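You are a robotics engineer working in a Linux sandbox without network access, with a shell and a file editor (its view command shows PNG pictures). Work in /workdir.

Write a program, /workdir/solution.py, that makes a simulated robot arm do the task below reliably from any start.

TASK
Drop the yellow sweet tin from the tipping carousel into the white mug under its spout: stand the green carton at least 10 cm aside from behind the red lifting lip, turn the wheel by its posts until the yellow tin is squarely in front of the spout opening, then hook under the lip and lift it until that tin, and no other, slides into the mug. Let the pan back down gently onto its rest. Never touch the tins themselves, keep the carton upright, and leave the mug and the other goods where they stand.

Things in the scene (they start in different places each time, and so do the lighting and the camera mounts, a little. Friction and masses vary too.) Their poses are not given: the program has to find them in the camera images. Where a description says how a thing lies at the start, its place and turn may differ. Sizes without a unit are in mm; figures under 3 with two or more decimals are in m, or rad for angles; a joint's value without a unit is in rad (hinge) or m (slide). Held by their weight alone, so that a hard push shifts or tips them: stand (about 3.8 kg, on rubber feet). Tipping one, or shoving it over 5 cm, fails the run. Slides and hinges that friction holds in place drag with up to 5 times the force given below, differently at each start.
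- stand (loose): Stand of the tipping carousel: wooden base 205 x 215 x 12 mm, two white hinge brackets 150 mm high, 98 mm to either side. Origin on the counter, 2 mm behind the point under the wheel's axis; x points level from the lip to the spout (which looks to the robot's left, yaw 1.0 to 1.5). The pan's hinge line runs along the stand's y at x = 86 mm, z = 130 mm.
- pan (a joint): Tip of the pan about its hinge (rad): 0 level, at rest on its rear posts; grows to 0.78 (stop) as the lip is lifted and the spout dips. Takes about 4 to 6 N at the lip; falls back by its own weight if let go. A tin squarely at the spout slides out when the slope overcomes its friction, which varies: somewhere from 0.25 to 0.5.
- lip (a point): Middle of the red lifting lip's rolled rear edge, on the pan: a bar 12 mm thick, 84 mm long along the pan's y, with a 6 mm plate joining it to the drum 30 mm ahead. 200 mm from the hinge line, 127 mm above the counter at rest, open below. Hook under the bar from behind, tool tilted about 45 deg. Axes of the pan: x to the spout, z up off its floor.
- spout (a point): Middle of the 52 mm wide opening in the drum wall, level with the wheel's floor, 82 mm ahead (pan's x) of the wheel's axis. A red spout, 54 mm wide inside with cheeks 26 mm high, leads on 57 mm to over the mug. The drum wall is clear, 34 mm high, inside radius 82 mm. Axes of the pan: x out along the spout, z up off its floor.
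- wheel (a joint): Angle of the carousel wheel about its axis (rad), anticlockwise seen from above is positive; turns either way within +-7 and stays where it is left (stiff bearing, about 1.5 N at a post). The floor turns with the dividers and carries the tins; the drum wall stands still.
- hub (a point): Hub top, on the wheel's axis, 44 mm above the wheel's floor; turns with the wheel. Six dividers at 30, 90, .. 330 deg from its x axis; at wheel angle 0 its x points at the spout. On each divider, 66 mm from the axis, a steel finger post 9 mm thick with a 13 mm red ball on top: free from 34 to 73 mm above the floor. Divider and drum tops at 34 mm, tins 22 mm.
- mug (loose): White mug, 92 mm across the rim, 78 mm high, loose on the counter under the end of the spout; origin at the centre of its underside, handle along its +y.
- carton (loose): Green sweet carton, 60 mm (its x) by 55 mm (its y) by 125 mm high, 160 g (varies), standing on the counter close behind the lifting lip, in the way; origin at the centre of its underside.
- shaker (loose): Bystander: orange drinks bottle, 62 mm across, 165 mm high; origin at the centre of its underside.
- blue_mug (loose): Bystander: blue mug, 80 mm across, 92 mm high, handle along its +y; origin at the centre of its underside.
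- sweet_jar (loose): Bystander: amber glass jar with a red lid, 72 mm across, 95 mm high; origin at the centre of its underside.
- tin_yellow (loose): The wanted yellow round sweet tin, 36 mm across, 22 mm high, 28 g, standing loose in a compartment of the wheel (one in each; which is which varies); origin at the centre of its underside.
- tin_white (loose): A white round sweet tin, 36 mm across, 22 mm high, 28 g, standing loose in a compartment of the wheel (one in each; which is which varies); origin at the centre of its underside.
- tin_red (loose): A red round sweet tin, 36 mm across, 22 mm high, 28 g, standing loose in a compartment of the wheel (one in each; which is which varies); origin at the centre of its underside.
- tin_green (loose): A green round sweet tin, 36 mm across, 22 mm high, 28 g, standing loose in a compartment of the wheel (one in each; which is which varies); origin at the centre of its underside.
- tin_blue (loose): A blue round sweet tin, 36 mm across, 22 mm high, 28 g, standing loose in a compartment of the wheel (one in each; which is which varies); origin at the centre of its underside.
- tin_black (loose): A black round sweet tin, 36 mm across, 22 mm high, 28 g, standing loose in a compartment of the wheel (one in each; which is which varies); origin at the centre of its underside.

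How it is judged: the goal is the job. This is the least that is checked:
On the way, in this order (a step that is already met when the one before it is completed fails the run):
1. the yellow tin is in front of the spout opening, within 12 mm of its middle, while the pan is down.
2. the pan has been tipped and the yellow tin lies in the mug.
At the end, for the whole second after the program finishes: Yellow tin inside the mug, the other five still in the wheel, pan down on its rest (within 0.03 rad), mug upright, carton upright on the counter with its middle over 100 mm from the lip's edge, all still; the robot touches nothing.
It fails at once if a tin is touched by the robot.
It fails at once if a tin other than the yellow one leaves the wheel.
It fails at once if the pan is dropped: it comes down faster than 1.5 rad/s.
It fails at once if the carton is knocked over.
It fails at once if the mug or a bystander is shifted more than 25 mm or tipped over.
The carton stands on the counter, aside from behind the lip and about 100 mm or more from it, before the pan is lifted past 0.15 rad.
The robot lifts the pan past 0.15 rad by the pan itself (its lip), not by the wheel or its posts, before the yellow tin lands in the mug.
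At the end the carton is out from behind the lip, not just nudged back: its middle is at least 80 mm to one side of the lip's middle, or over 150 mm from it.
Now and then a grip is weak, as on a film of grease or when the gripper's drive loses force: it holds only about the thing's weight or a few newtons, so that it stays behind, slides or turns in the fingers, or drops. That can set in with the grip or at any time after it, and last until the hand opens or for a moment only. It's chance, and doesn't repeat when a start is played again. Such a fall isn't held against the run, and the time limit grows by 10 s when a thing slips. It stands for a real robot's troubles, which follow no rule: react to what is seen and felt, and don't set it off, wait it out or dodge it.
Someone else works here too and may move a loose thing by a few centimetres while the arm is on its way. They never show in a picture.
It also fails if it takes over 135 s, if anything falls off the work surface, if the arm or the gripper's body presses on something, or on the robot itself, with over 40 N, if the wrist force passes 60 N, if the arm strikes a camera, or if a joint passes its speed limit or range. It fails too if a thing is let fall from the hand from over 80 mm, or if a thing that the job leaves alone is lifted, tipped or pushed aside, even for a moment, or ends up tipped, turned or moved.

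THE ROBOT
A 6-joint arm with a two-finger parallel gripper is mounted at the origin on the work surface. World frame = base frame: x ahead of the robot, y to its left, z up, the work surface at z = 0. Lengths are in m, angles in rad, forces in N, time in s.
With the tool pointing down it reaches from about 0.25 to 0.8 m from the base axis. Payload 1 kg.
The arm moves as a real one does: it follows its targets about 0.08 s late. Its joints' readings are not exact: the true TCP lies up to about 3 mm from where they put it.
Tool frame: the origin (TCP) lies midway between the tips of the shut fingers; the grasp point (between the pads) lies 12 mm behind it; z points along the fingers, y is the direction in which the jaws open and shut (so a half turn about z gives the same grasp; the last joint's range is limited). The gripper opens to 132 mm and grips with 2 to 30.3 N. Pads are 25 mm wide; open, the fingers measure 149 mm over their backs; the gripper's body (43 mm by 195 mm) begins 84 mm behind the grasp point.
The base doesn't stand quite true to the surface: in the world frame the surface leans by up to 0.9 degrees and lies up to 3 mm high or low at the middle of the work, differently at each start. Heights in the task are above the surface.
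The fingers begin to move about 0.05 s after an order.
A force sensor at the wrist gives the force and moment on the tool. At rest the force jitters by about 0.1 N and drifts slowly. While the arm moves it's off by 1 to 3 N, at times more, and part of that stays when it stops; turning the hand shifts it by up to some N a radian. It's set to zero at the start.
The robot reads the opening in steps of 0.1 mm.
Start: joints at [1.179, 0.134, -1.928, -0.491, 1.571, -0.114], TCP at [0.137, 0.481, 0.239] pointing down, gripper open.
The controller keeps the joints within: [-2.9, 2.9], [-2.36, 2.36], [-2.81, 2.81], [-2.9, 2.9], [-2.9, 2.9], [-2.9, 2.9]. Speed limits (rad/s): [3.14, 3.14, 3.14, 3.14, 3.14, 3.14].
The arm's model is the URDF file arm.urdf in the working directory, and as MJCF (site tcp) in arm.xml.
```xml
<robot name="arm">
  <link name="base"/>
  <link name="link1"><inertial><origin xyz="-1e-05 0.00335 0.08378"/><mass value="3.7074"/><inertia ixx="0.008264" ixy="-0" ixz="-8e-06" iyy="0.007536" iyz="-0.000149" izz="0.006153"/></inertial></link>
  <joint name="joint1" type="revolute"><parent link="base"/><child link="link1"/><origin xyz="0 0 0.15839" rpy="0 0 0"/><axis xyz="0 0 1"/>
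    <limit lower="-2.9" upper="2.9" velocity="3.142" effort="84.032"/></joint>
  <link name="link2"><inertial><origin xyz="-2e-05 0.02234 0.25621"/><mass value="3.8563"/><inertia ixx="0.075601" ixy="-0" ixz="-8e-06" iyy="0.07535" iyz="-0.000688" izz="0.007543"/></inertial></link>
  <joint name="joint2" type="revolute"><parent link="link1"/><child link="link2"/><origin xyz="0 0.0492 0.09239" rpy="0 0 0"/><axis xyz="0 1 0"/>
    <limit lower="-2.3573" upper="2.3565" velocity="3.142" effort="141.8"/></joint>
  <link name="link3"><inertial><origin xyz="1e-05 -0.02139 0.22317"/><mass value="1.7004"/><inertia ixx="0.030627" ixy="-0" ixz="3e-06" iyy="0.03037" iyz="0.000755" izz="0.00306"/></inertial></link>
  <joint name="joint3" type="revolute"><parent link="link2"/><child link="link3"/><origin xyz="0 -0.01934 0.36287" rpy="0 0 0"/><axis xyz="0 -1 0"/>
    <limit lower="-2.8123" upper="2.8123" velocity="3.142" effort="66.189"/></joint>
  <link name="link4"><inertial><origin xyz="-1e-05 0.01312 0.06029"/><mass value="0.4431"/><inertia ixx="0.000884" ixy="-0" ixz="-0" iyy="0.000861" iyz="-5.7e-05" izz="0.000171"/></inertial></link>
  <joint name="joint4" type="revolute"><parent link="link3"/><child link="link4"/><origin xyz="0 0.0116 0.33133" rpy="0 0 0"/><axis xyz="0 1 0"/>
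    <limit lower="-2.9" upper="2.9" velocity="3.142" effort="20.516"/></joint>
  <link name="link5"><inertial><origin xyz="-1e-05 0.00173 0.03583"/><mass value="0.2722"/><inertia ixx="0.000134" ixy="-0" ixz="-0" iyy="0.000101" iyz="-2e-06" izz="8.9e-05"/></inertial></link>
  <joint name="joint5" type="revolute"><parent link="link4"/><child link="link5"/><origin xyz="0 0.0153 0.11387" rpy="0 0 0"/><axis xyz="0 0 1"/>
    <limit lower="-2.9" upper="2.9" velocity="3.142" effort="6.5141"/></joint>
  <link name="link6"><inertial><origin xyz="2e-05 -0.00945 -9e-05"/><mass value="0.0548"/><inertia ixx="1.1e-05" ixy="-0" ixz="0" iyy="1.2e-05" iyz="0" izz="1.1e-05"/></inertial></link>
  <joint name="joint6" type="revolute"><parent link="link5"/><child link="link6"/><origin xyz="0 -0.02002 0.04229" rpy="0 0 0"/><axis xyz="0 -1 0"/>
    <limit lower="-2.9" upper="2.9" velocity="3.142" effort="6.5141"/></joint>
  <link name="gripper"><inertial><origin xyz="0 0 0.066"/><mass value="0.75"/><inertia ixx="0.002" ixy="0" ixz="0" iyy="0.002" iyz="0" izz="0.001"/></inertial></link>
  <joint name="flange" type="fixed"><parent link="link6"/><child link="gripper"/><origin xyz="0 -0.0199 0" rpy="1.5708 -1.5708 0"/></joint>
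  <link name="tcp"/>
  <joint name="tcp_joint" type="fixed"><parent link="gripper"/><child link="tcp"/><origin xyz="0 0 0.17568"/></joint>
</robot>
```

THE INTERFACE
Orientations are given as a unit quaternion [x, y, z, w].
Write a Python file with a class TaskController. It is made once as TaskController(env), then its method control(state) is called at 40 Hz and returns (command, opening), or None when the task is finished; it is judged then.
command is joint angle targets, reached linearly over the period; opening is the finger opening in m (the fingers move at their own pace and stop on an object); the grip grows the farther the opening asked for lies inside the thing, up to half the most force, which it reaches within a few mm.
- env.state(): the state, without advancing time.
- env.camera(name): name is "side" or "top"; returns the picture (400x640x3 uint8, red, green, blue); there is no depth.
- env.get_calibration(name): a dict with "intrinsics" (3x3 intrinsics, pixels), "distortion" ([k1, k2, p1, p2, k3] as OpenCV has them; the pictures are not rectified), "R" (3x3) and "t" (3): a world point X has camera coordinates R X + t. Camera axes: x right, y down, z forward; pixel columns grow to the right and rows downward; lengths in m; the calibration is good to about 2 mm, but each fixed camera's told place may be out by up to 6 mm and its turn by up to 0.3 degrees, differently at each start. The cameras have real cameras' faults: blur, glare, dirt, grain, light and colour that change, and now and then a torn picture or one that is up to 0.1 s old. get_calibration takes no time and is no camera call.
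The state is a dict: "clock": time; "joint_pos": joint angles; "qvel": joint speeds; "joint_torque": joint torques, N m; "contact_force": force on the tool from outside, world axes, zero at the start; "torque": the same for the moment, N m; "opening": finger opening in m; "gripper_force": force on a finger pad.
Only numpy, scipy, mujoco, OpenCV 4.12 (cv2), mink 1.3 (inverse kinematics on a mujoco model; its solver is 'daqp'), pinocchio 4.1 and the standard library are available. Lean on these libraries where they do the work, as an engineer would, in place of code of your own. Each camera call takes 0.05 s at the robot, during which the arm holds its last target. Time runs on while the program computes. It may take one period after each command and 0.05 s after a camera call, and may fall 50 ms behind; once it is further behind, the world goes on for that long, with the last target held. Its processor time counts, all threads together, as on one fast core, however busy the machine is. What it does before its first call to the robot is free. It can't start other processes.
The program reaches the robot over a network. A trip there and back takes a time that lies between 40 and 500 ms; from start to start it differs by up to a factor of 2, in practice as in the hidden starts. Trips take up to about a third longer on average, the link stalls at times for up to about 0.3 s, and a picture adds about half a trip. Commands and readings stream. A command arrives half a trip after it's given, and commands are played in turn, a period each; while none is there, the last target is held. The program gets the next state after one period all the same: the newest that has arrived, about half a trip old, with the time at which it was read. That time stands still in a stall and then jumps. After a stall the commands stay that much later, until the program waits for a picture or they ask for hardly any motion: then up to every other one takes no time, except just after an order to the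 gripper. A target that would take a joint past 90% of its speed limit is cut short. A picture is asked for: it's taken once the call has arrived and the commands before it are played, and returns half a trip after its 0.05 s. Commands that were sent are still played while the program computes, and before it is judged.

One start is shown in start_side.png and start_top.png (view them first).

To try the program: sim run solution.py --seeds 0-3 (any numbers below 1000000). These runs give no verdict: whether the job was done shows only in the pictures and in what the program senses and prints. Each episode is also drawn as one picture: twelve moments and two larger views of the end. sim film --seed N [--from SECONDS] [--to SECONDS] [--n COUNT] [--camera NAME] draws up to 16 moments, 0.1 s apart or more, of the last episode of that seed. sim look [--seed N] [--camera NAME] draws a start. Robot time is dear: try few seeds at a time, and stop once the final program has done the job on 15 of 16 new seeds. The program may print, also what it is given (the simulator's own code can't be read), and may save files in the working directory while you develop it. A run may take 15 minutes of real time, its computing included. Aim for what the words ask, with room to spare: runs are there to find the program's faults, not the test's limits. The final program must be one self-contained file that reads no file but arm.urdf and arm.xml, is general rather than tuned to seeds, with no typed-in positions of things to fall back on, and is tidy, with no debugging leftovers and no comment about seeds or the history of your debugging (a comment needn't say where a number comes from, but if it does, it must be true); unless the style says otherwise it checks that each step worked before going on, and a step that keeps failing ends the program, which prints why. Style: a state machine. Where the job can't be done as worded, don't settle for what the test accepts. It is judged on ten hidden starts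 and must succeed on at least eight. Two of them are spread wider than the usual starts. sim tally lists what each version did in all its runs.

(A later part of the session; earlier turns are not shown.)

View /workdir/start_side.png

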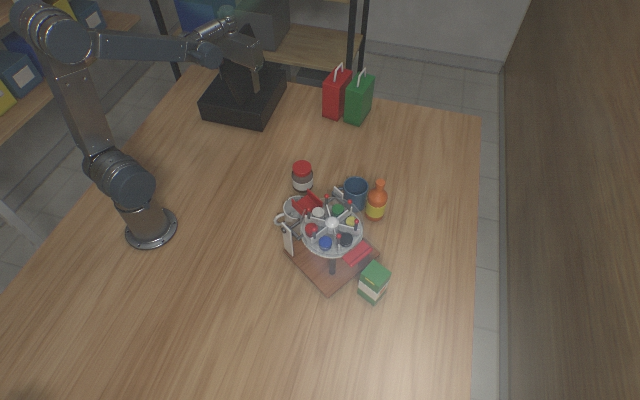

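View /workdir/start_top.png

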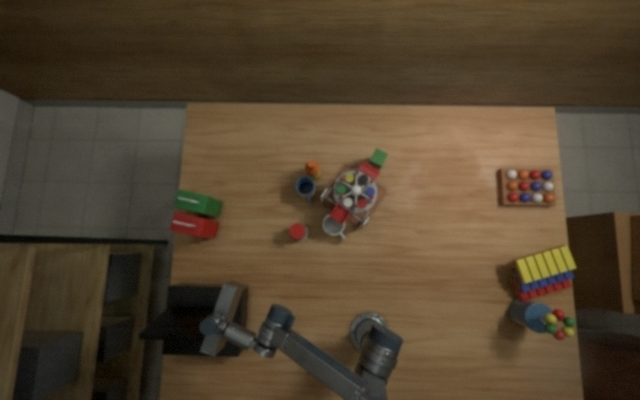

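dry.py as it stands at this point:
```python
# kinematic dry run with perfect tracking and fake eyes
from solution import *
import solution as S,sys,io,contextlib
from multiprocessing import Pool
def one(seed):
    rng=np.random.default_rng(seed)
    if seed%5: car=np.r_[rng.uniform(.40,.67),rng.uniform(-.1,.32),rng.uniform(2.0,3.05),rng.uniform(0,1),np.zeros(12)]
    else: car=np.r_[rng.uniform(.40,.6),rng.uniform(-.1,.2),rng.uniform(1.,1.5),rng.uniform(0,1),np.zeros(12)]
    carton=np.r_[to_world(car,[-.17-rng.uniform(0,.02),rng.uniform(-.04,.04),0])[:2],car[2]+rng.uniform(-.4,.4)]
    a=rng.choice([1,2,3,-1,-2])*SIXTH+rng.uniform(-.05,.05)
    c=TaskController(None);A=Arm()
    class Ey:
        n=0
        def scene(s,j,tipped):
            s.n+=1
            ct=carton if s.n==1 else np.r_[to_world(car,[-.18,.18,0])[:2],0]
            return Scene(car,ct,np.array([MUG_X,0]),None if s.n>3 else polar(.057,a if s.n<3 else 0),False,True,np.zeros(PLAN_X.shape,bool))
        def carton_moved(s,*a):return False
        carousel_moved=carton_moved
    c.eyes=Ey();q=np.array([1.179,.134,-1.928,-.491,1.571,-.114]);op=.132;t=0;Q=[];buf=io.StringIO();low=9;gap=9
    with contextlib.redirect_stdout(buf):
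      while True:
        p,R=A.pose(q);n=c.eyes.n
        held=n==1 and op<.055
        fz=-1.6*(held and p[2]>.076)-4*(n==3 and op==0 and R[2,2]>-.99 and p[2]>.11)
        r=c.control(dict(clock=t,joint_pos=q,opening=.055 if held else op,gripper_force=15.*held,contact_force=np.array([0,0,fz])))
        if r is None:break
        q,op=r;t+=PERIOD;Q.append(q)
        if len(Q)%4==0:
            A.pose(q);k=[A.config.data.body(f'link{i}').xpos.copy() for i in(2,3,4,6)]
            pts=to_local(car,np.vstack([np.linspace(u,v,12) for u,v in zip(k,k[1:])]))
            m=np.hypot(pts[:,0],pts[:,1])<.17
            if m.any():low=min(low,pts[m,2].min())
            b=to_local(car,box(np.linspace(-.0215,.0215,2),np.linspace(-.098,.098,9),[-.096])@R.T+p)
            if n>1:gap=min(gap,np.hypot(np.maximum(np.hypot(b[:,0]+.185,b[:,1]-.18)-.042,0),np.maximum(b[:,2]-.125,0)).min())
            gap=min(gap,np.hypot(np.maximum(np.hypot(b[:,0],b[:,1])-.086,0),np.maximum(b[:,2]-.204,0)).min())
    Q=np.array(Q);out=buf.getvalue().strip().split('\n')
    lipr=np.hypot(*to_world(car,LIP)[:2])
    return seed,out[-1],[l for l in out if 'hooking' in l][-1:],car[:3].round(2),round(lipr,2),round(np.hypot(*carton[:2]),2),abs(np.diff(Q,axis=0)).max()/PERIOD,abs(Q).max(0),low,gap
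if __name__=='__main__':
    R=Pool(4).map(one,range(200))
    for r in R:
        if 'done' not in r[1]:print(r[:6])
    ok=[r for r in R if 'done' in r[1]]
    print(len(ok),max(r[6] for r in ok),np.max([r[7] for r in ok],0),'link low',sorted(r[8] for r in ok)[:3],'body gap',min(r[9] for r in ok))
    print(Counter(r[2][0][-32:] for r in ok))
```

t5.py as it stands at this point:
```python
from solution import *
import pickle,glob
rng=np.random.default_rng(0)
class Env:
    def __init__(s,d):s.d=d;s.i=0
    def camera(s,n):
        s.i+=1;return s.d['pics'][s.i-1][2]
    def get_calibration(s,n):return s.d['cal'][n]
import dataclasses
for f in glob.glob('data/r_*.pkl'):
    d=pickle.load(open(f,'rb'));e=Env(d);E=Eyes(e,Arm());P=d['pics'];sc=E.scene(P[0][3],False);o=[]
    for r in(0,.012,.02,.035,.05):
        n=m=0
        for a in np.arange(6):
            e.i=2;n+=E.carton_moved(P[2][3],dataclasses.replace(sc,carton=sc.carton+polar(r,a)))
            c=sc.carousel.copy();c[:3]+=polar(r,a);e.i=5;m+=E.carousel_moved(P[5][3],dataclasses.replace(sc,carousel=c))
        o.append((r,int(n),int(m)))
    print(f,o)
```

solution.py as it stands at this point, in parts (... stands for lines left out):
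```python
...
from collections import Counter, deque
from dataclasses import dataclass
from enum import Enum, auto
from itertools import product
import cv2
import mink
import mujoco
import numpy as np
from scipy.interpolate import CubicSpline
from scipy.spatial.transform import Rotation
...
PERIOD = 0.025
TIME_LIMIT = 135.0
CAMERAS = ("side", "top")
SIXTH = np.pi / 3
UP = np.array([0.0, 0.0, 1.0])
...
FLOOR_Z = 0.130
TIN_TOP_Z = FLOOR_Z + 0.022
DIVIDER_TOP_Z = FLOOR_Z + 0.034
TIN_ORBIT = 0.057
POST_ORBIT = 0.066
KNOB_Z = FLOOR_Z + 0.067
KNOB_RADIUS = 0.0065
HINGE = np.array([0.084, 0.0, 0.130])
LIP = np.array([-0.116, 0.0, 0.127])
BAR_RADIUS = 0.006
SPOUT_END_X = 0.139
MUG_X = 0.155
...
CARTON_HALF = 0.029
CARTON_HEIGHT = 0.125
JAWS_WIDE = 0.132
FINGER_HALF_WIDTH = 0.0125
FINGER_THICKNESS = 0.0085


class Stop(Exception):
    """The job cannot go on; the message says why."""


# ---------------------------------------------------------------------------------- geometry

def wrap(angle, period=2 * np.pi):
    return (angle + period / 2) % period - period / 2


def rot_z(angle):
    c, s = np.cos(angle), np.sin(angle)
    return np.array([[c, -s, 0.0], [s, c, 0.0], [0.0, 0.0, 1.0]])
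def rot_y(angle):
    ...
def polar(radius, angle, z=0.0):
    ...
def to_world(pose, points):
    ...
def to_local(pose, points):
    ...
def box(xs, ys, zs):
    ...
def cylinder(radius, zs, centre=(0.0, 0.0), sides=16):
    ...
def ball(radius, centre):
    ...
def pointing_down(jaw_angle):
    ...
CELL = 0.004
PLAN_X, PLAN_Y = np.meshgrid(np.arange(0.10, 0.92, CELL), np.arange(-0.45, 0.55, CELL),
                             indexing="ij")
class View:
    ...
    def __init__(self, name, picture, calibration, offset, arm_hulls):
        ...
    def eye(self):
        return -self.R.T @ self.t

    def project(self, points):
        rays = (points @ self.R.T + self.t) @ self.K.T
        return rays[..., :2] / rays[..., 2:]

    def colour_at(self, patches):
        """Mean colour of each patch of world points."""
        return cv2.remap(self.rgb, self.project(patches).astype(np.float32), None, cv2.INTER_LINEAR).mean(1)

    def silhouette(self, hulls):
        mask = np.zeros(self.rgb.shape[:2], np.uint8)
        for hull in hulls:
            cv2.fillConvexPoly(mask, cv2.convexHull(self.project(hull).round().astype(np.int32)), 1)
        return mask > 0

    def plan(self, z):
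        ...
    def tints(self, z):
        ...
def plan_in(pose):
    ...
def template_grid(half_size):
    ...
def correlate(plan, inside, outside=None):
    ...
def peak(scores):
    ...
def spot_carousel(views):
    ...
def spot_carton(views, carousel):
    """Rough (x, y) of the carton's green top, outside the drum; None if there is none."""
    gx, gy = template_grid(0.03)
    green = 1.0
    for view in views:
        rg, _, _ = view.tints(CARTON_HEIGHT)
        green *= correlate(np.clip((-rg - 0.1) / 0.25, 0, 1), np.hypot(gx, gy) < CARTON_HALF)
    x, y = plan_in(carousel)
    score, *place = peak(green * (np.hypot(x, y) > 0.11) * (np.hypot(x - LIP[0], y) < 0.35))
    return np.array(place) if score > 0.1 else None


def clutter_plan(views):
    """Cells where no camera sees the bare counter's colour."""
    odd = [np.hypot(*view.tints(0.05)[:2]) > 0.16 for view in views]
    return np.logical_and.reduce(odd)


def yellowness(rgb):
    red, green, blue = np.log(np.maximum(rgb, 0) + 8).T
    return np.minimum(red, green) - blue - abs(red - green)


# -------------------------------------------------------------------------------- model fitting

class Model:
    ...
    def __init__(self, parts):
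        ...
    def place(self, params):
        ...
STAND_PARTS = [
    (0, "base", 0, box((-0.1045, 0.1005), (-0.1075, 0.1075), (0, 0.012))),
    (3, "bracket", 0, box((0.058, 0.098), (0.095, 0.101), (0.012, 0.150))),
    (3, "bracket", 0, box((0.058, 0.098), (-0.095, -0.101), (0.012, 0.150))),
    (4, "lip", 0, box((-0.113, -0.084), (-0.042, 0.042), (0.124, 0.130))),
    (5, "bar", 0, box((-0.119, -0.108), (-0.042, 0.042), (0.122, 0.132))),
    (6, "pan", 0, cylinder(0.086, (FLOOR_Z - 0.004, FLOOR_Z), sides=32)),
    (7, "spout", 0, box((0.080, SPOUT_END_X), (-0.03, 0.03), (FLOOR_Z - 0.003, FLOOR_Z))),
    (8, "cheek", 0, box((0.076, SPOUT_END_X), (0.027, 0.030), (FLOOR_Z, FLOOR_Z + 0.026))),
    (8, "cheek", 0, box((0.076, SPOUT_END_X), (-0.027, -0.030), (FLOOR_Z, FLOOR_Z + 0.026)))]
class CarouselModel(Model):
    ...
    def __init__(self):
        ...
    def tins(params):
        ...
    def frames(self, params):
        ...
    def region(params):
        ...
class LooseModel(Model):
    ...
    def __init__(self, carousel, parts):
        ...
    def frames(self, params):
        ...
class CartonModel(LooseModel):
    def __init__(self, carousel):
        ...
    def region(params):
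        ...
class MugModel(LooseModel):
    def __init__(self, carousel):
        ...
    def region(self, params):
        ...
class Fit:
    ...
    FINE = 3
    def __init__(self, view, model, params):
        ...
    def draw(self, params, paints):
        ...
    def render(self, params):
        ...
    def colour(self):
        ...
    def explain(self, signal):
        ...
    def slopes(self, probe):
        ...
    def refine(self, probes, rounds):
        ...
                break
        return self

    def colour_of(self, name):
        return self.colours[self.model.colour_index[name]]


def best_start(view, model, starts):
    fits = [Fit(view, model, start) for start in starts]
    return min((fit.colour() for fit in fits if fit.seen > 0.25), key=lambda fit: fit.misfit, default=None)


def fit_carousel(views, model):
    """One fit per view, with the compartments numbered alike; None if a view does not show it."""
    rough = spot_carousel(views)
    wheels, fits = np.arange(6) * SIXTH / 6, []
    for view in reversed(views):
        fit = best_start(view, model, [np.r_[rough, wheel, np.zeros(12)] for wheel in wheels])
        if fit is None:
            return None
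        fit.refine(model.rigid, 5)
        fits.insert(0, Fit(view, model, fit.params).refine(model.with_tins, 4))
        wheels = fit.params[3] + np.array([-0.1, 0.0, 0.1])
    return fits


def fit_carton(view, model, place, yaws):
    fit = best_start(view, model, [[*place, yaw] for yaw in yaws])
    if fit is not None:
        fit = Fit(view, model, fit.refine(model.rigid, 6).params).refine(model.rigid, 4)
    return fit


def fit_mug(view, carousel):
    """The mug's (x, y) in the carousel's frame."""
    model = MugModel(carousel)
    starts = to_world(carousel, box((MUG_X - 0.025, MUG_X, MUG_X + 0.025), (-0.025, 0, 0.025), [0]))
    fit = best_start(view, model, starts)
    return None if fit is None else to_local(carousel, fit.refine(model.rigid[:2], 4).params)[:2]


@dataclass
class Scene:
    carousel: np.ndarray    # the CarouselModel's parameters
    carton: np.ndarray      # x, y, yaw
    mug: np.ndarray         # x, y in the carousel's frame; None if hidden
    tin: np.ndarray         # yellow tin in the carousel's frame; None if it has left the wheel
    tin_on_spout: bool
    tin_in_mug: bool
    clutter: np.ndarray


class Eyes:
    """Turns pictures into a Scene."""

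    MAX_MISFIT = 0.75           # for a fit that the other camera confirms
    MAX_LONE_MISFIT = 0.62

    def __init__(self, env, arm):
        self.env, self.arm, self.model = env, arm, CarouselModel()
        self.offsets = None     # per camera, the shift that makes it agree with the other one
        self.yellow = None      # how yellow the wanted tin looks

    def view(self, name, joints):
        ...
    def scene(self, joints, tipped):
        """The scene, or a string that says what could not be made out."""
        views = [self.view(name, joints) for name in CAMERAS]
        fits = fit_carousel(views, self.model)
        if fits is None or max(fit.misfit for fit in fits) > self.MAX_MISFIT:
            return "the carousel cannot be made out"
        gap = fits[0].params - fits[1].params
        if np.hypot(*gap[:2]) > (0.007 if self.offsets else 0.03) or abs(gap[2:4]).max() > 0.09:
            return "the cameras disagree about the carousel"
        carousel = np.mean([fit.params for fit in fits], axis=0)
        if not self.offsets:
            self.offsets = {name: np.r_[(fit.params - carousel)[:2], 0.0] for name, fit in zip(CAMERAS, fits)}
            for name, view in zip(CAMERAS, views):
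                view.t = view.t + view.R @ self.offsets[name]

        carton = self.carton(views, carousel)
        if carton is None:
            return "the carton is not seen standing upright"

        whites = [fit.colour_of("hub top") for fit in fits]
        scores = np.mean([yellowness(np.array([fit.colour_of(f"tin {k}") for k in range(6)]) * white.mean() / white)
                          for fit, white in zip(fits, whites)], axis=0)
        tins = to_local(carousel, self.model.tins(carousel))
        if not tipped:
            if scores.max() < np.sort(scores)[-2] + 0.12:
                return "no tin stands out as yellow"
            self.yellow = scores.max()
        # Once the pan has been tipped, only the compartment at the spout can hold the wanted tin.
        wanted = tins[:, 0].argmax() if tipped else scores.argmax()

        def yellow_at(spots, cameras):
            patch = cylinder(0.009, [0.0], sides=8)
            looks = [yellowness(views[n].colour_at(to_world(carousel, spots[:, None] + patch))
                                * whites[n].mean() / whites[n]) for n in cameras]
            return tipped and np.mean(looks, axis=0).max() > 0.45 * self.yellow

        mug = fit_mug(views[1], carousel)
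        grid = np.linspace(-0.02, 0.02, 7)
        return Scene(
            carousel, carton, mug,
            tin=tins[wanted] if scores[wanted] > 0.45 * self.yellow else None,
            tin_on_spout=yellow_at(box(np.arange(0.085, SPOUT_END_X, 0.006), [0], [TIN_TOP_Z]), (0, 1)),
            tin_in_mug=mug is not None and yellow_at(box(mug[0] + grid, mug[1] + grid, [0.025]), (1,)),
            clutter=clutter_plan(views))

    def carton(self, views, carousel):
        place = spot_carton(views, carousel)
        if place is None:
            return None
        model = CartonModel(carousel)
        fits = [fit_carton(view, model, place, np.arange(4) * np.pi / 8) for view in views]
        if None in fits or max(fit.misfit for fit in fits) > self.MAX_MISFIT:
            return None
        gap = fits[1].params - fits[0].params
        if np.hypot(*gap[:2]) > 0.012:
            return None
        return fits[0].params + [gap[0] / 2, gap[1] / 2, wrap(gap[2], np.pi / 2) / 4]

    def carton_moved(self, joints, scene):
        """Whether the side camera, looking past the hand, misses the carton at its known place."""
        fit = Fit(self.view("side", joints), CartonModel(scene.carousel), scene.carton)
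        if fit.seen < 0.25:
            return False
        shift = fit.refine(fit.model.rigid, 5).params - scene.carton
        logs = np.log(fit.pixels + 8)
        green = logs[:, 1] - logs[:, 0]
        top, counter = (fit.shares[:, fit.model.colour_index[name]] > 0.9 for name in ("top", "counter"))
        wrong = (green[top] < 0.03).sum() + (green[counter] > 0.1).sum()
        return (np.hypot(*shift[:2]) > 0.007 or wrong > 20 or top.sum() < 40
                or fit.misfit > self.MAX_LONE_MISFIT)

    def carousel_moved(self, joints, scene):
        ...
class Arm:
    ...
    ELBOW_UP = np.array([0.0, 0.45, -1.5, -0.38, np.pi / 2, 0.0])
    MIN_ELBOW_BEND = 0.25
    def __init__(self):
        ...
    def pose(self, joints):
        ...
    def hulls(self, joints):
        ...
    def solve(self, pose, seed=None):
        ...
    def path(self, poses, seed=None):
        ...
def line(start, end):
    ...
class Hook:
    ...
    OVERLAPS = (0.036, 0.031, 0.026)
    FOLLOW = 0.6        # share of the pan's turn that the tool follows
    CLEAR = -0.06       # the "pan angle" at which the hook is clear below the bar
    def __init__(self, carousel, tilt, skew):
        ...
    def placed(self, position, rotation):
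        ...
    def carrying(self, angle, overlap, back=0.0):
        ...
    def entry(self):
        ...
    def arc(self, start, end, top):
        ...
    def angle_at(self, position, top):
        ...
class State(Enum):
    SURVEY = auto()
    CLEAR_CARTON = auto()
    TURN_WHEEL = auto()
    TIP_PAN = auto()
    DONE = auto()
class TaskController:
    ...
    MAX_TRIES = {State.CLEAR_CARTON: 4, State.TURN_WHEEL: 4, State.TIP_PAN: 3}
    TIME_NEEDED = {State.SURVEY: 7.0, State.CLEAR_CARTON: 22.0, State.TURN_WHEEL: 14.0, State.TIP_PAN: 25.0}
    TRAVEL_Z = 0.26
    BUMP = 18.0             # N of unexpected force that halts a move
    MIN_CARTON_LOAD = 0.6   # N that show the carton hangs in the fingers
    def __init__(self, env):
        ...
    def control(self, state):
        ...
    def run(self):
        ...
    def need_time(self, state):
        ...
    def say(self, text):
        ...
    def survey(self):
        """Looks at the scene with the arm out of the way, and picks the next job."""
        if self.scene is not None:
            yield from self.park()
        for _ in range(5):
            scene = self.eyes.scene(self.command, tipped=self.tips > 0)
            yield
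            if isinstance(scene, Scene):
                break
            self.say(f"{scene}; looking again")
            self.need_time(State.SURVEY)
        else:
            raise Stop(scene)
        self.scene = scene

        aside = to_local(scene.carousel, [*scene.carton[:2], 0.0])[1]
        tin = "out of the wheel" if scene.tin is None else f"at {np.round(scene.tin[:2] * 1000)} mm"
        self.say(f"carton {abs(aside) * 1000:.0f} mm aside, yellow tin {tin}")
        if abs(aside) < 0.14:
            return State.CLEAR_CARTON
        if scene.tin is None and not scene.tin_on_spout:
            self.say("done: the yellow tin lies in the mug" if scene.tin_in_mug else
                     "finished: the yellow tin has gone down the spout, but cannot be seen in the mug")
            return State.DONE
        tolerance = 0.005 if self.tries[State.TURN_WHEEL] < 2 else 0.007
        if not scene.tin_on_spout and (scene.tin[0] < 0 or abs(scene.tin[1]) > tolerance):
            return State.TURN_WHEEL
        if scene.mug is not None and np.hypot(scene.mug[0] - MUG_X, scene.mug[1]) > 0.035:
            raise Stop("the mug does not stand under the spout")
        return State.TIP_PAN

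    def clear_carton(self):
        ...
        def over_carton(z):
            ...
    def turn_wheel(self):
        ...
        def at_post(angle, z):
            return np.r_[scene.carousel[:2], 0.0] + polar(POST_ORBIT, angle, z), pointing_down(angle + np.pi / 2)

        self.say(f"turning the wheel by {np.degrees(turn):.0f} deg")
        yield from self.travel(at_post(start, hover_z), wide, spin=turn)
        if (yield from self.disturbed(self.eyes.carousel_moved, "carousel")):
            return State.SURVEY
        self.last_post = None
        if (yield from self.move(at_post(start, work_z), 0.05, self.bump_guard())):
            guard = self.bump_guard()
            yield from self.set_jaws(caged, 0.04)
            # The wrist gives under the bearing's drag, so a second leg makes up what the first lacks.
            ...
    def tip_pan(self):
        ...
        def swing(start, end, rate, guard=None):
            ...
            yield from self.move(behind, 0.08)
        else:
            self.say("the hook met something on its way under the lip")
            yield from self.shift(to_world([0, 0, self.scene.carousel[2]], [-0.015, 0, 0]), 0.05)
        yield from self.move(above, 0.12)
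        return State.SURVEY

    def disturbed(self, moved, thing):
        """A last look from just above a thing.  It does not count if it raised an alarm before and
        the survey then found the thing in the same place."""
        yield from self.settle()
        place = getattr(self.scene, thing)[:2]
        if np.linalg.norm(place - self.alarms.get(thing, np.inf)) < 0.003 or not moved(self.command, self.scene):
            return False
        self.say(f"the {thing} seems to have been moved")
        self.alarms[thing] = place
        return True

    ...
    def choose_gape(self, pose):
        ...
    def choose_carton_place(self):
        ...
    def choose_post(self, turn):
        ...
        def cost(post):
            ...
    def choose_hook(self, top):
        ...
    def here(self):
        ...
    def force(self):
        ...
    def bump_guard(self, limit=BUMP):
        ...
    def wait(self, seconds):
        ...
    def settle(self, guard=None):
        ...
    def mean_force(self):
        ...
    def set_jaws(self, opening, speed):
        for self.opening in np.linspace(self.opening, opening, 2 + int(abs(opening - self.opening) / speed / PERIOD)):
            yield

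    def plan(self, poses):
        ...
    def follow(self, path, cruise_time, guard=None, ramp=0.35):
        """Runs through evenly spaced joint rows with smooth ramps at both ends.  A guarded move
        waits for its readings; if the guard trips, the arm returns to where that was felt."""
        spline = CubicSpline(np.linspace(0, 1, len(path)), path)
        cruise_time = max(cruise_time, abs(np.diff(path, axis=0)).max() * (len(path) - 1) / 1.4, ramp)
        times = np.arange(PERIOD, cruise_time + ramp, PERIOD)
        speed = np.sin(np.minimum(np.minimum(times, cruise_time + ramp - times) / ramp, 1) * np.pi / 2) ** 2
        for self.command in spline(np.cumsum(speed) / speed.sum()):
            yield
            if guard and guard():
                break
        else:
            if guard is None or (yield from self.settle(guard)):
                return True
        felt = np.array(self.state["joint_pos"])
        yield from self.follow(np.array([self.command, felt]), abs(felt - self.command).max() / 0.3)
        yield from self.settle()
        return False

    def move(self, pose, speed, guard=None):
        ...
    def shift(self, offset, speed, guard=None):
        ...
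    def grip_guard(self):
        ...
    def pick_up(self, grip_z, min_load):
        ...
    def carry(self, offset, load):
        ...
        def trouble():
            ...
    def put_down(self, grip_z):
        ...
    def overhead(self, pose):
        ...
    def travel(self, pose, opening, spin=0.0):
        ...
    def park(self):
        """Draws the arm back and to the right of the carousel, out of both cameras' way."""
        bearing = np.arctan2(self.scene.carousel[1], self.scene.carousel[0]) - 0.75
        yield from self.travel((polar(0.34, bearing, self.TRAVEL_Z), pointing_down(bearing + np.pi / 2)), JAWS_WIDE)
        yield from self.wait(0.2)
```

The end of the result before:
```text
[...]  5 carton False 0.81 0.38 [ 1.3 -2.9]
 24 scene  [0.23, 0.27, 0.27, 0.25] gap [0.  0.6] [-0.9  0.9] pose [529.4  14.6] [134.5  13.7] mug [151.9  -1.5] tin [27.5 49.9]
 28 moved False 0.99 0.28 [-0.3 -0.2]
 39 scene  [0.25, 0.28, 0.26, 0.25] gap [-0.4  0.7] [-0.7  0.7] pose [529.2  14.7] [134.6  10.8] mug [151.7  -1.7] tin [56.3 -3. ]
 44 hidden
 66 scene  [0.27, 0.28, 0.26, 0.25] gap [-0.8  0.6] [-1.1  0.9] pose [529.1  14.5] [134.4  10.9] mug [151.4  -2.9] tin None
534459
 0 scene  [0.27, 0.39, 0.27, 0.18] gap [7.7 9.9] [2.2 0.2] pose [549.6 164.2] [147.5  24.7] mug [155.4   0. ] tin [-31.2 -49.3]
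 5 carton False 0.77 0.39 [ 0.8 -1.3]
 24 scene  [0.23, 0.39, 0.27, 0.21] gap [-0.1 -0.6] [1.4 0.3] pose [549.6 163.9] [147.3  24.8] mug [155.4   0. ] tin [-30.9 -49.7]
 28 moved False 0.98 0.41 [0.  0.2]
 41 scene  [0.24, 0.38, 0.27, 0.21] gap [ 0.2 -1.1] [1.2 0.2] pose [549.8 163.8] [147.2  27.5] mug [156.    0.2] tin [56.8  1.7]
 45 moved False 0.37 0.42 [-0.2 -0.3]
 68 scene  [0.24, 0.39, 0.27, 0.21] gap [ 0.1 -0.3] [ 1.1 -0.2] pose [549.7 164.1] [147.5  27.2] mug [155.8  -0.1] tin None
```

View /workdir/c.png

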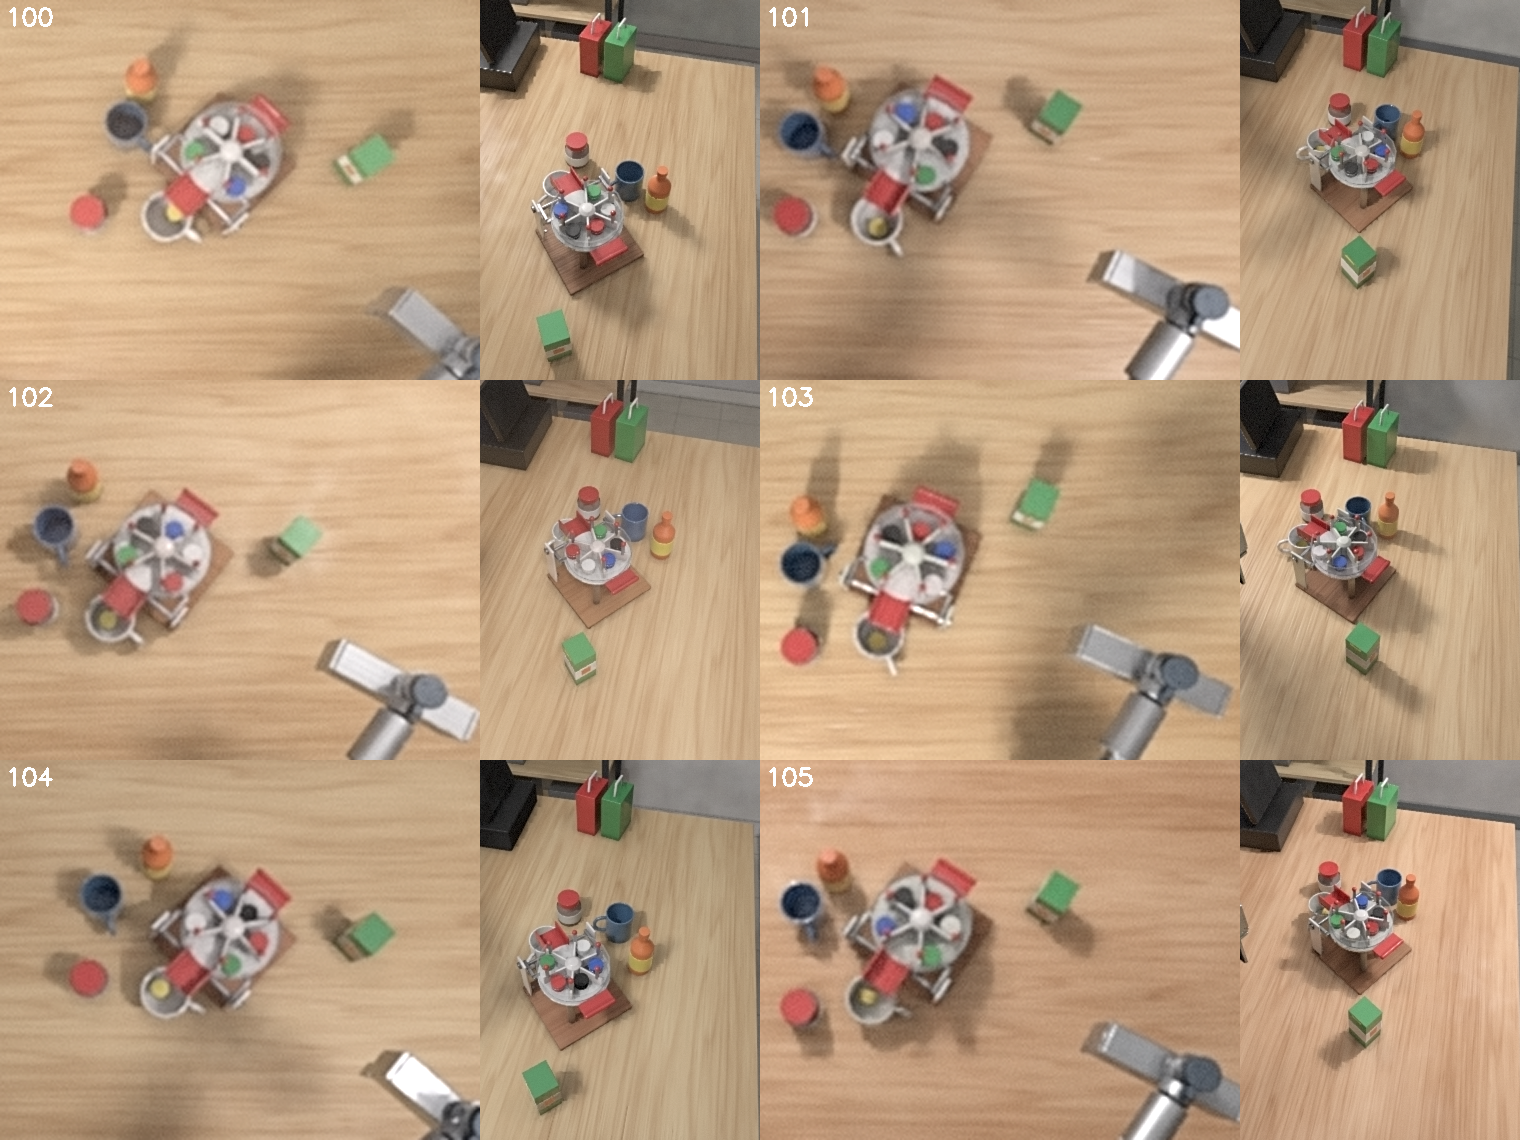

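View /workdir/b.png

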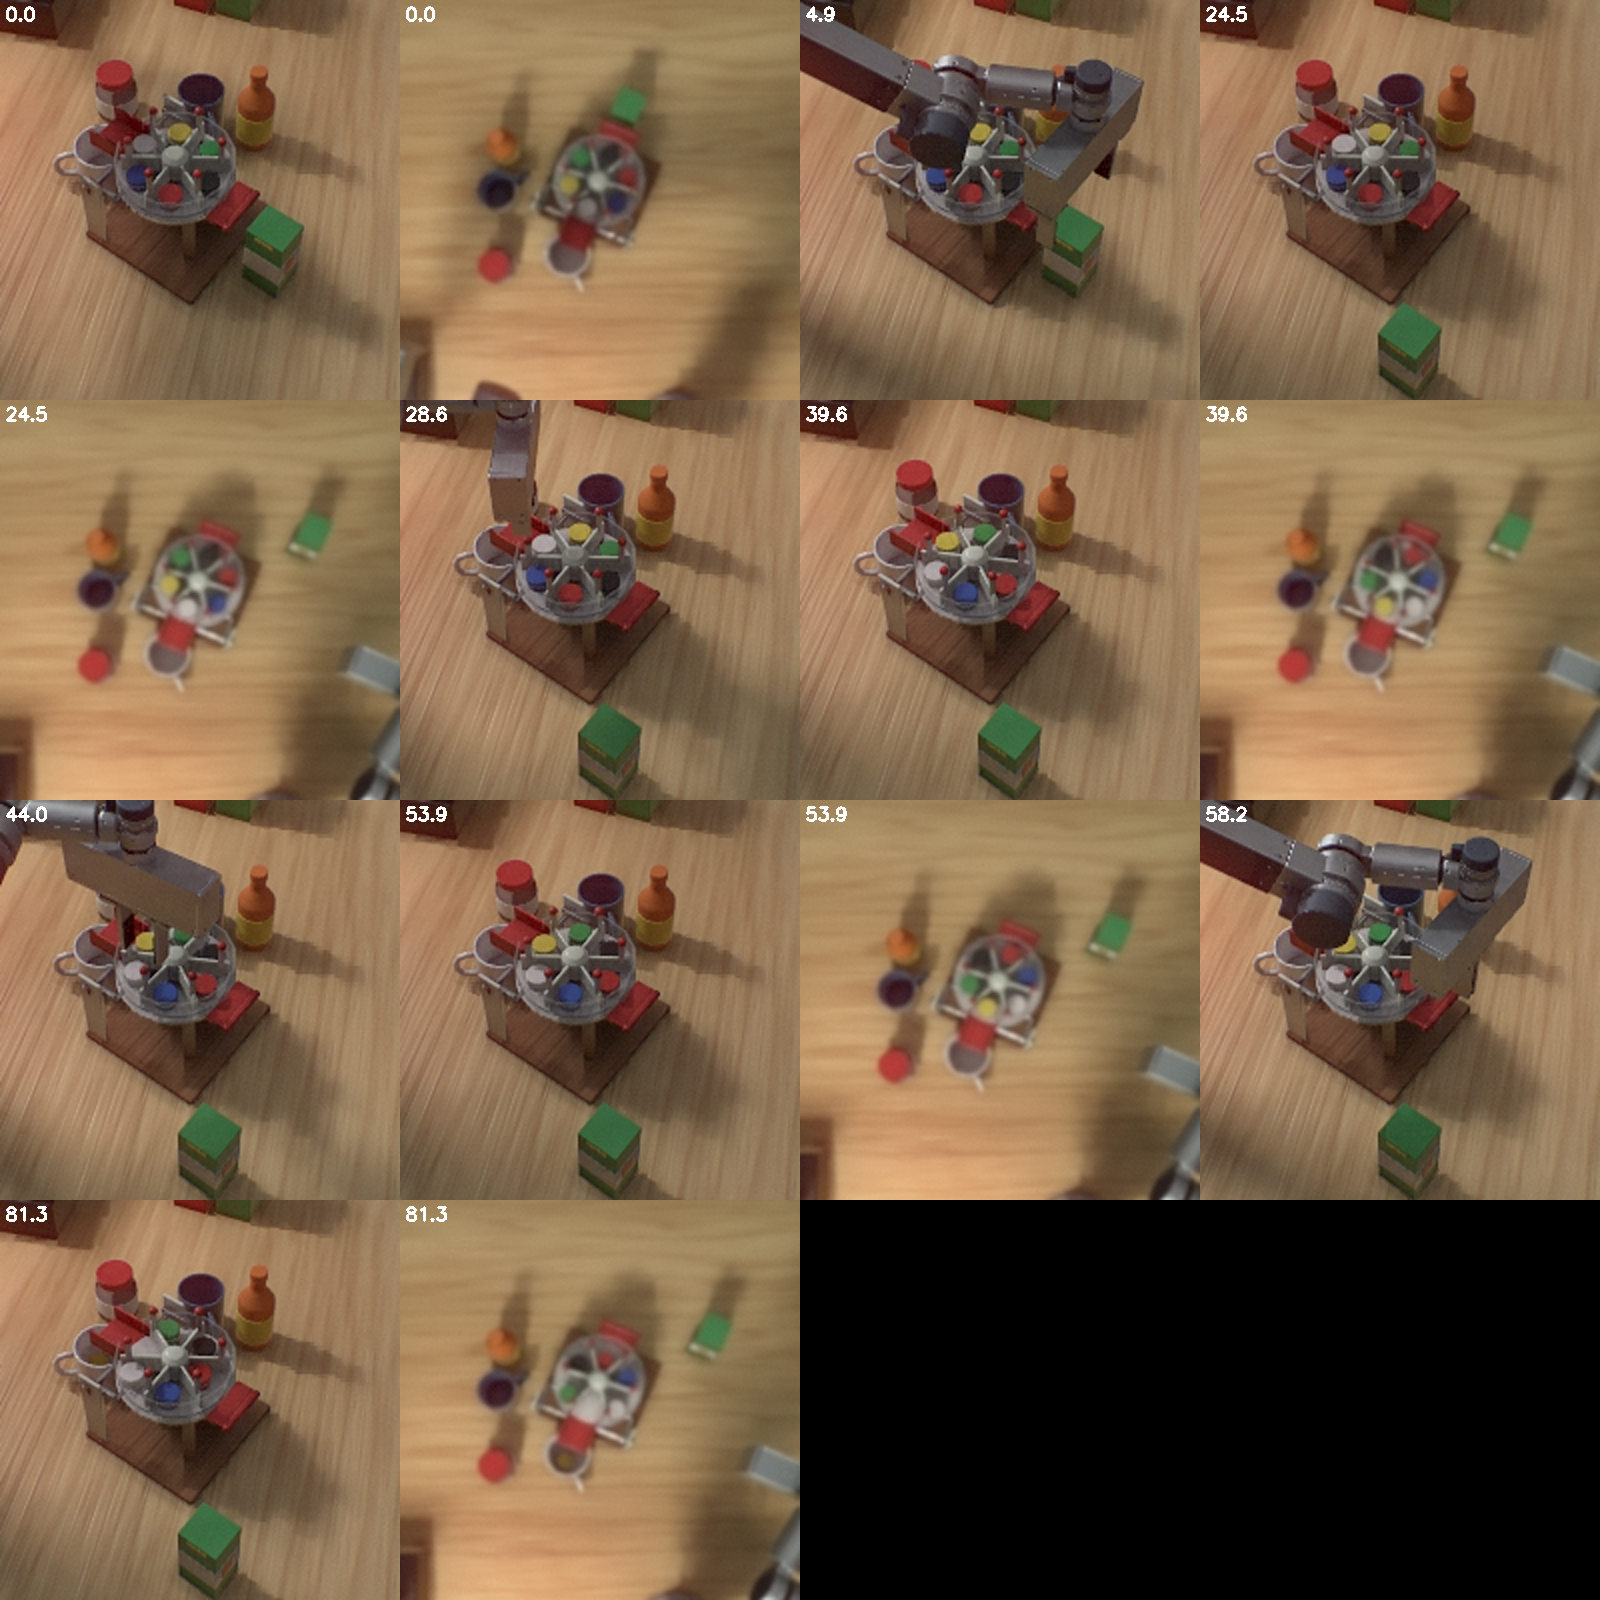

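```bash
cd /workdir; python - <<'E'
s=open('solution.py').read()
def rep(a,b,n=1):
    global s
    assert s.count(a)==n,(s.count(a),a)
    s=s.replace(a,b)
def between(a,b,new):
    global s
    i=s.index(a);j=s.index(b,i);s=s[:i]+new+s[j:]
between('        self.offsets = None','    def carton(self, views','''        self.offsets = {name: np.zeros(3) for name in CAMERAS}  # shifts that make the cameras agree
        self.registered = False
        self.yellow = None      # how yellow the wanted tin looks

    def view(self, name, joints):
        return View(name, self.env.camera(name), self.env.get_calibration(name), self.offsets[name],
                    self.arm.hulls(joints))

    def scene(self, joints, tipped):
        """The scene from a fresh picture of each camera; raises Doubt if it is not as it must be."""
        side, top = views = [self.view(name, joints) for name in CAMERAS]
        fits = fit_carousel(views, self.model)
        carousel = self.reconcile(fits)
        carton = self.carton(views, carousel)
        mug = fit_mug(top, carousel)
        tins = to_local(carousel, self.model.tins(carousel))
        scores = np.mean([yellowness([fit.colour_of(f"tin {k}") for k in range(6)], fit.colour_of("hub top"))
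                          for fit in fits], axis=0)
        if not tipped:
            if scores.max() < np.sort(scores)[-2] + 0.12:
                raise Doubt("no tin stands out as yellow")
            if np.hypot(mug[0] - MUG_X, mug[1]) > 0.035:
                raise Doubt("the mug does not stand under the spout")
            self.yellow = scores.max()
            return Scene(carousel, carton, clutter_plan(views), tins[scores.argmax()])

        # The wanted tin is now in the compartment at the spout, on the spout, or in the mug.
        front, enough = tins[:, 0].argmax(), 0.45 * self.yellow
        spout = to_world(carousel, box(np.arange(0.085, SPOUT_END_X, 0.006), [0], [TIN_TOP_Z]))
        on_spout = np.mean([yellowness(fit.view.colours_at(spout), fit.colour_of("hub top"))
                            for fit in fits], axis=0)
        grid = np.linspace(-0.02, 0.02, 7)
        bottom = np.log(top.colours_at(to_world(carousel, box(mug[0] + grid, mug[1] + grid, [0.025]))) + 8)
        return Scene(carousel, carton, clutter_plan(views), tins[front] if scores[front] > enough else None,
                     tin_on_spout=on_spout.max() > enough,
                     tin_in_mug=np.ptp(bottom[:, 1] - bottom[:, 2]) > 0.5 * enough + 0.1)

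    def reconcile(self, fits):
        """The mean of the two cameras' carousels, to which both cameras are then shifted."""
        if max(fit.misfit for fit in fits) > self.MAX_MISFIT:
            raise Doubt("the carousel cannot be made out")
        gap = fits[0].params - fits[1].params
        if np.hypot(*gap[:2]) > 0.035 or abs(gap[2:4]).max() > 0.1:
            raise Doubt("the cameras disagree about the carousel")
        carousel = np.mean([fit.params for fit in fits], axis=0)
        for name, fit in zip(CAMERAS, fits):
            shift = np.r_[(fit.params - carousel)[:2], 0.0]
            self.offsets[name] += shift
            fit.view.t = fit.view.t + fit.view.R @ shift
        if self.registered and np.hypot(*gap[:2]) > 0.007:
            raise Doubt("the pictures do not agree as they did before")
        self.registered = True
        return carousel

''')
between('    def carton(self, views','    def carton_moved','''    def carton(self, views, carousel):
        place, model = spot_carton(views, carousel), CartonModel(carousel)
        side, top = fits = [fit_carton(view, model, place) for view in views]
        gap = top.params - side.params
        if max(fit.misfit for fit in fits) > self.MAX_MISFIT or np.hypot(*gap[:2]) > 0.012:
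            raise Doubt("the carton is not seen standing upright")
        return side.params + [gap[0] / 2, gap[1] / 2, wrap(gap[2], np.pi / 2) / 4]

''')
rep('side, top = views = [self.view','views = [self.view')
rep('fit_mug(top, carousel)','fit_mug(views[1], carousel)')
rep('''        bottom = np.log(top.colours_at(to_world(carousel, box(mug[0] + grid, mug[1] + grid, [0.025]))) + 8)
''','''        bottom = to_world(carousel, box(mug[0] + grid, mug[1] + grid, [0.025]))
        _, green, blue = np.log(views[1].colours_at(bottom) + 8).T
''')
rep('''tin_on_spout=on_spout.max() > enough,
                     tin_in_mug=np.ptp(bottom[:, 1] - bottom[:, 2]) > 0.5 * enough + 0.1)''','''tin_on_spout=on_spout.max() > enough, tin_in_mug=np.ptp(green - blue) > 0.18)''')
between('def best_start','class Eyes','''def best_start(view, model, starts):
    fits = [fit for fit in (Fit(view, model, start) for start in starts) if fit.seen > 0.25]
    if not fits:
        raise Doubt("the arm blocks the view")
    return min((fit.colour() for fit in fits), key=lambda fit: fit.misfit)


def fit_carousel(views, model):
    """One fit per view, with the compartments numbered alike."""
    rough = spot_carousel(views)
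    wheels, fits = np.arange(6) * SIXTH / 6, []
    for view in reversed(views):
        fit = best_start(view, model, [np.r_[rough, wheel, np.zeros(12)] for wheel in wheels])
        fit.refine(model.rigid, 5)
        fits.insert(0, Fit(view, model, fit.params).refine(model.with_tins, 4))
        wheels = fit.params[3] + np.array([-0.1, 0.0, 0.1])
    return fits


def fit_carton(view, model, place):
    fit = best_start(view, model, [[*place, yaw] for yaw in np.arange(4) * np.pi / 8])
    return Fit(view, model, fit.refine(model.rigid, 6).params).refine(model.rigid, 4)


def fit_mug(view, carousel):
    """The mug's (x, y) in the carousel's frame."""
    model = MugModel(carousel)
    starts = to_world(carousel, box((MUG_X - 0.025, MUG_X, MUG_X + 0.025), (-0.025, 0, 0.025), [0]))
    return to_local(carousel, best_start(view, model, starts).refine(model.rigid[:2], 4).params)[:2]


@dataclass
class Scene:
    carousel: np.ndarray    # the CarouselModel's parameters
    carton: np.ndarray      # x, y, yaw
    clutter: np.ndarray     # plan cells taken up by things
    tin: np.ndarray | None  # yellow tin in the carousel's frame; None if it has left the wheel
    tin_on_spout: bool = False
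    tin_in_mug: bool = False


''')
rep('''    """The job cannot go on; the message says why."""
''','''    """The job cannot go on; the message says why."""


class Doubt(Exception):
    """The pictures do not show what they should; another look may help."""
''')
rep('outside the drum; None if there is none."""','outside the drum."""')
rep('''    return np.array(place) if score > 0.1 else None''','''    if score < 0.1:
        raise Doubt("the carton is not seen")
    return place''')
between('    def colour_at','    def silhouette','''    def colours_at(self, points):
        """Mean colour of a small level patch about each world point."""
        patches = self.project(points[:, None] + cylinder(0.009, [0.0], sides=8))
        return cv2.remap(self.rgb, patches.astype(np.float32), None, cv2.INTER_LINEAR).mean(1)

''')
rep('''def yellowness(rgb):
    red, green, blue = np.log(np.maximum(rgb, 0) + 8).T''','''def yellowness(colours, white):
    white = np.maximum(white, 1)
    red, green, blue = np.log(np.maximum(colours, 0) * white.mean() / white + 8).T''')
between('        for _ in range(5):\n            scene =','        aside =','''        self.scene = scene = yield from self.look()
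''')
rep('''        if scene.mug is not None and np.hypot(scene.mug[0] - MUG_X, scene.mug[1]) > 0.035:
            raise Stop("the mug does not stand under the spout")
''','')
rep('''    def disturbed(self''','''    # ------------------------------------------------------------------------------- looks

    def look(self):
        for looks_left in reversed(range(6)):
            try:
                scene = self.eyes.scene(self.command, tipped=self.tips > 0)
            except Doubt as doubt:
                if not looks_left:
                    raise Stop(doubt) from None
                self.say(f"{doubt}; looking again")
                yield
                self.need_time(State.SURVEY)
            else:
                yield
                return scene

    def disturbed(self''')
rep('# The wrist gives','# The arm gives')
rep('''        for self.opening in np.linspace(self.opening, opening, 2 + int(abs(opening - self.opening) / speed / PERIOD)):
''','''        periods = 2 + int(abs(opening - self.opening) / speed / PERIOD)
        for step in np.linspace(self.opening, opening, periods):
            self.opening = step
''')
rep('''        for self.command in spline(np.cumsum(speed) / speed.sum()):
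''','''        for joints in spline(np.cumsum(speed) / speed.sum()):
            self.command = joints
''')
between('''        """Draws the arm back''','        yield from self.wait(0.2)','''        """Draws the arm back and to the right of carousel and carton, out of both cameras' way."""
        gaps = ((self.scene.carousel, 0.75), (self.scene.carton, 0.55), (self.here()[0], 0.55))
        bearing = min(np.arctan2(place[1], place[0]) - gap for place, gap in gaps)
        pose = polar(0.34, bearing, self.TRAVEL_Z), pointing_down(bearing + np.pi / 2)
        yield from self.travel(pose, JAWS_WIDE)
''')
open('solution.py','w').write(s)
s=open('dry.py').read()
s=s.replace("Scene(car,ct,np.array([MUG_X,0]),None if s.n>3 else polar(.057,a if s.n<3 else 0),False,True,np.zeros(PLAN_X.shape,bool))","Scene(car,ct,np.zeros(PLAN_X.shape,bool),None if s.n>3 else polar(.057,a if s.n<3 else 0),False,True)")
open('dry.py','w').write(s)
E
cat > t7.py <<'E'
from solution import *
import pickle,glob
class Env:
    def __init__(s,d):s.d=d;s.i=0
    def camera(s,n):
        s.i+=1;return s.d['pics'][s.i-1][2]
    def get_calibration(s,n):return s.d['cal'][n]
for f in glob.glob('data/r_*.pkl'):
    d=pickle.load(open(f,'rb'));e=Env(d);E=Eyes(e,Arm());P=d['pics'];E.scene(P[0][3],False)
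    k=[i-1 for i,p in enumerate(P) if p[1]=='top'];o=[]
    for i in k[-2:]:
        e.i=i;s=E.scene(P[i][3],True);o.append((s.tin is not None,bool(s.tin_on_spout),bool(s.tin_in_mug)))
    print(f,'before',o[0],'after',o[1])
E
export OMP_NUM_THREADS=1; python t7.py; python dry.py | tail -2
cat > inject.py <<'E'

_C=TaskController
class TaskController(_C):
    n=0;t0=None
    def look(s):
        sc=yield from super().look()
        s.n+=1
        if s.n==1: sc.carton=sc.carton+[.02,-.022,0]
        return sc
    def carry(s,o,l):
        if s.t0 is None:s.t0=s.state['clock']+1.3
        return super().carry(o,l)
    def control(s,st):
        r=super().control(st)
        if r and s.t0 and s.t0<st['clock']<s.t0+6: r=(r[0],max(r[1],.0555))
        return r
E
cat solution.py devtail.py inject.py > dev_inject.py; sim run dev_inject.py --seeds 106-106
```

```text
data/r_552025.pkl before (True, False, False) after (False, False, True)
data/r_541439.pkl before (True, False, False) after (False, False, True)
data/r_554130.pkl before (True, False, False) after (False, False, True)
data/r_534459.pkl before (True, False, False) after (False, False, True)
data/r_527155.pkl before (True, False, False) after (False, False, True)
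data/r_534603.pkl before (True, False, False) after (False, False, True)
data/r_550781.pkl before (True, False, False) after (False, False, True)
data/r_565783.pkl before (True, False, False) after (False, False, True)
data/r_562535.pkl before (True, False, False) after (False, False, True)
data/r_530821.pkl before (True, False, False) after (False, False, True)
data/r_554245.pkl before (True, False, False) after (False, False, True)
184 1.4000130296460256 [1.55602793 1.35083676 2.66849996 1.88382034 2.35805054 2.18459238] link low [np.float64(0.26036201614748367), np.float64(0.26106996183232684), np.float64(0.261719436278248)] body gap 0.012156441396576716
Counter({'l tilted 45 deg and skewed 0 deg': 116, 'tilted 43 deg and skewed -22 deg': 15, 'tilted 45 deg and skewed -12 deg': 14, 'tilted 40 deg and skewed -38 deg': 13, 'tilted 36 deg and skewed -52 deg': 10, 'tilted 41 deg and skewed -30 deg': 9, 'tilted 39 deg and skewed -46 deg': 7})
seed 106: ran (104.07 s, 2.62 s of it while the program computed)
  peaks (forces smoothed over 0.04 s; joint_speed as a share of its limit): {'wrist_N': 8.17, 'joint_speed': 0.46}
  printed:
    [  1.6 s] carton 28 mm aside, yellow tin at [-58.   1.] mm
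    [  5.5 s] the carton seems to have been moved
    [ 10.2 s] carton 20 mm aside, yellow tin at [-58.   1.] mm
    [ 19.1 s] carton gripped at 55.1 mm, load 1.9 N
    [ 23.6 s] the carton slips or is caught; setting it down
    [ 34.3 s] carton 88 mm aside, yellow tin at [-58.   1.] mm
    [ 43.4 s] carton gripped at 55.1 mm, load 2.4 N
    [ 56.6 s] carton 183 mm aside, yellow tin at [-58.   1.] mm
    [ 56.6 s] turning the wheel by -179 deg
    [ 75.2 s] carton 185 mm aside, yellow tin at [59.  3.] mm
    [ 75.2 s] hooking the lip with the tool tilted 41 deg and skewed -30 deg
    [ 85.9 s] the lip bears 5.3 N on the hook
    [102.4 s] carton 186 mm aside, yellow tin out of the wheel
    [102.4 s] done: the yellow tin lies in the mug
    key 560933
seed 106 drawn, picture: /workdir/pics/film_28_106.png
1 run
```

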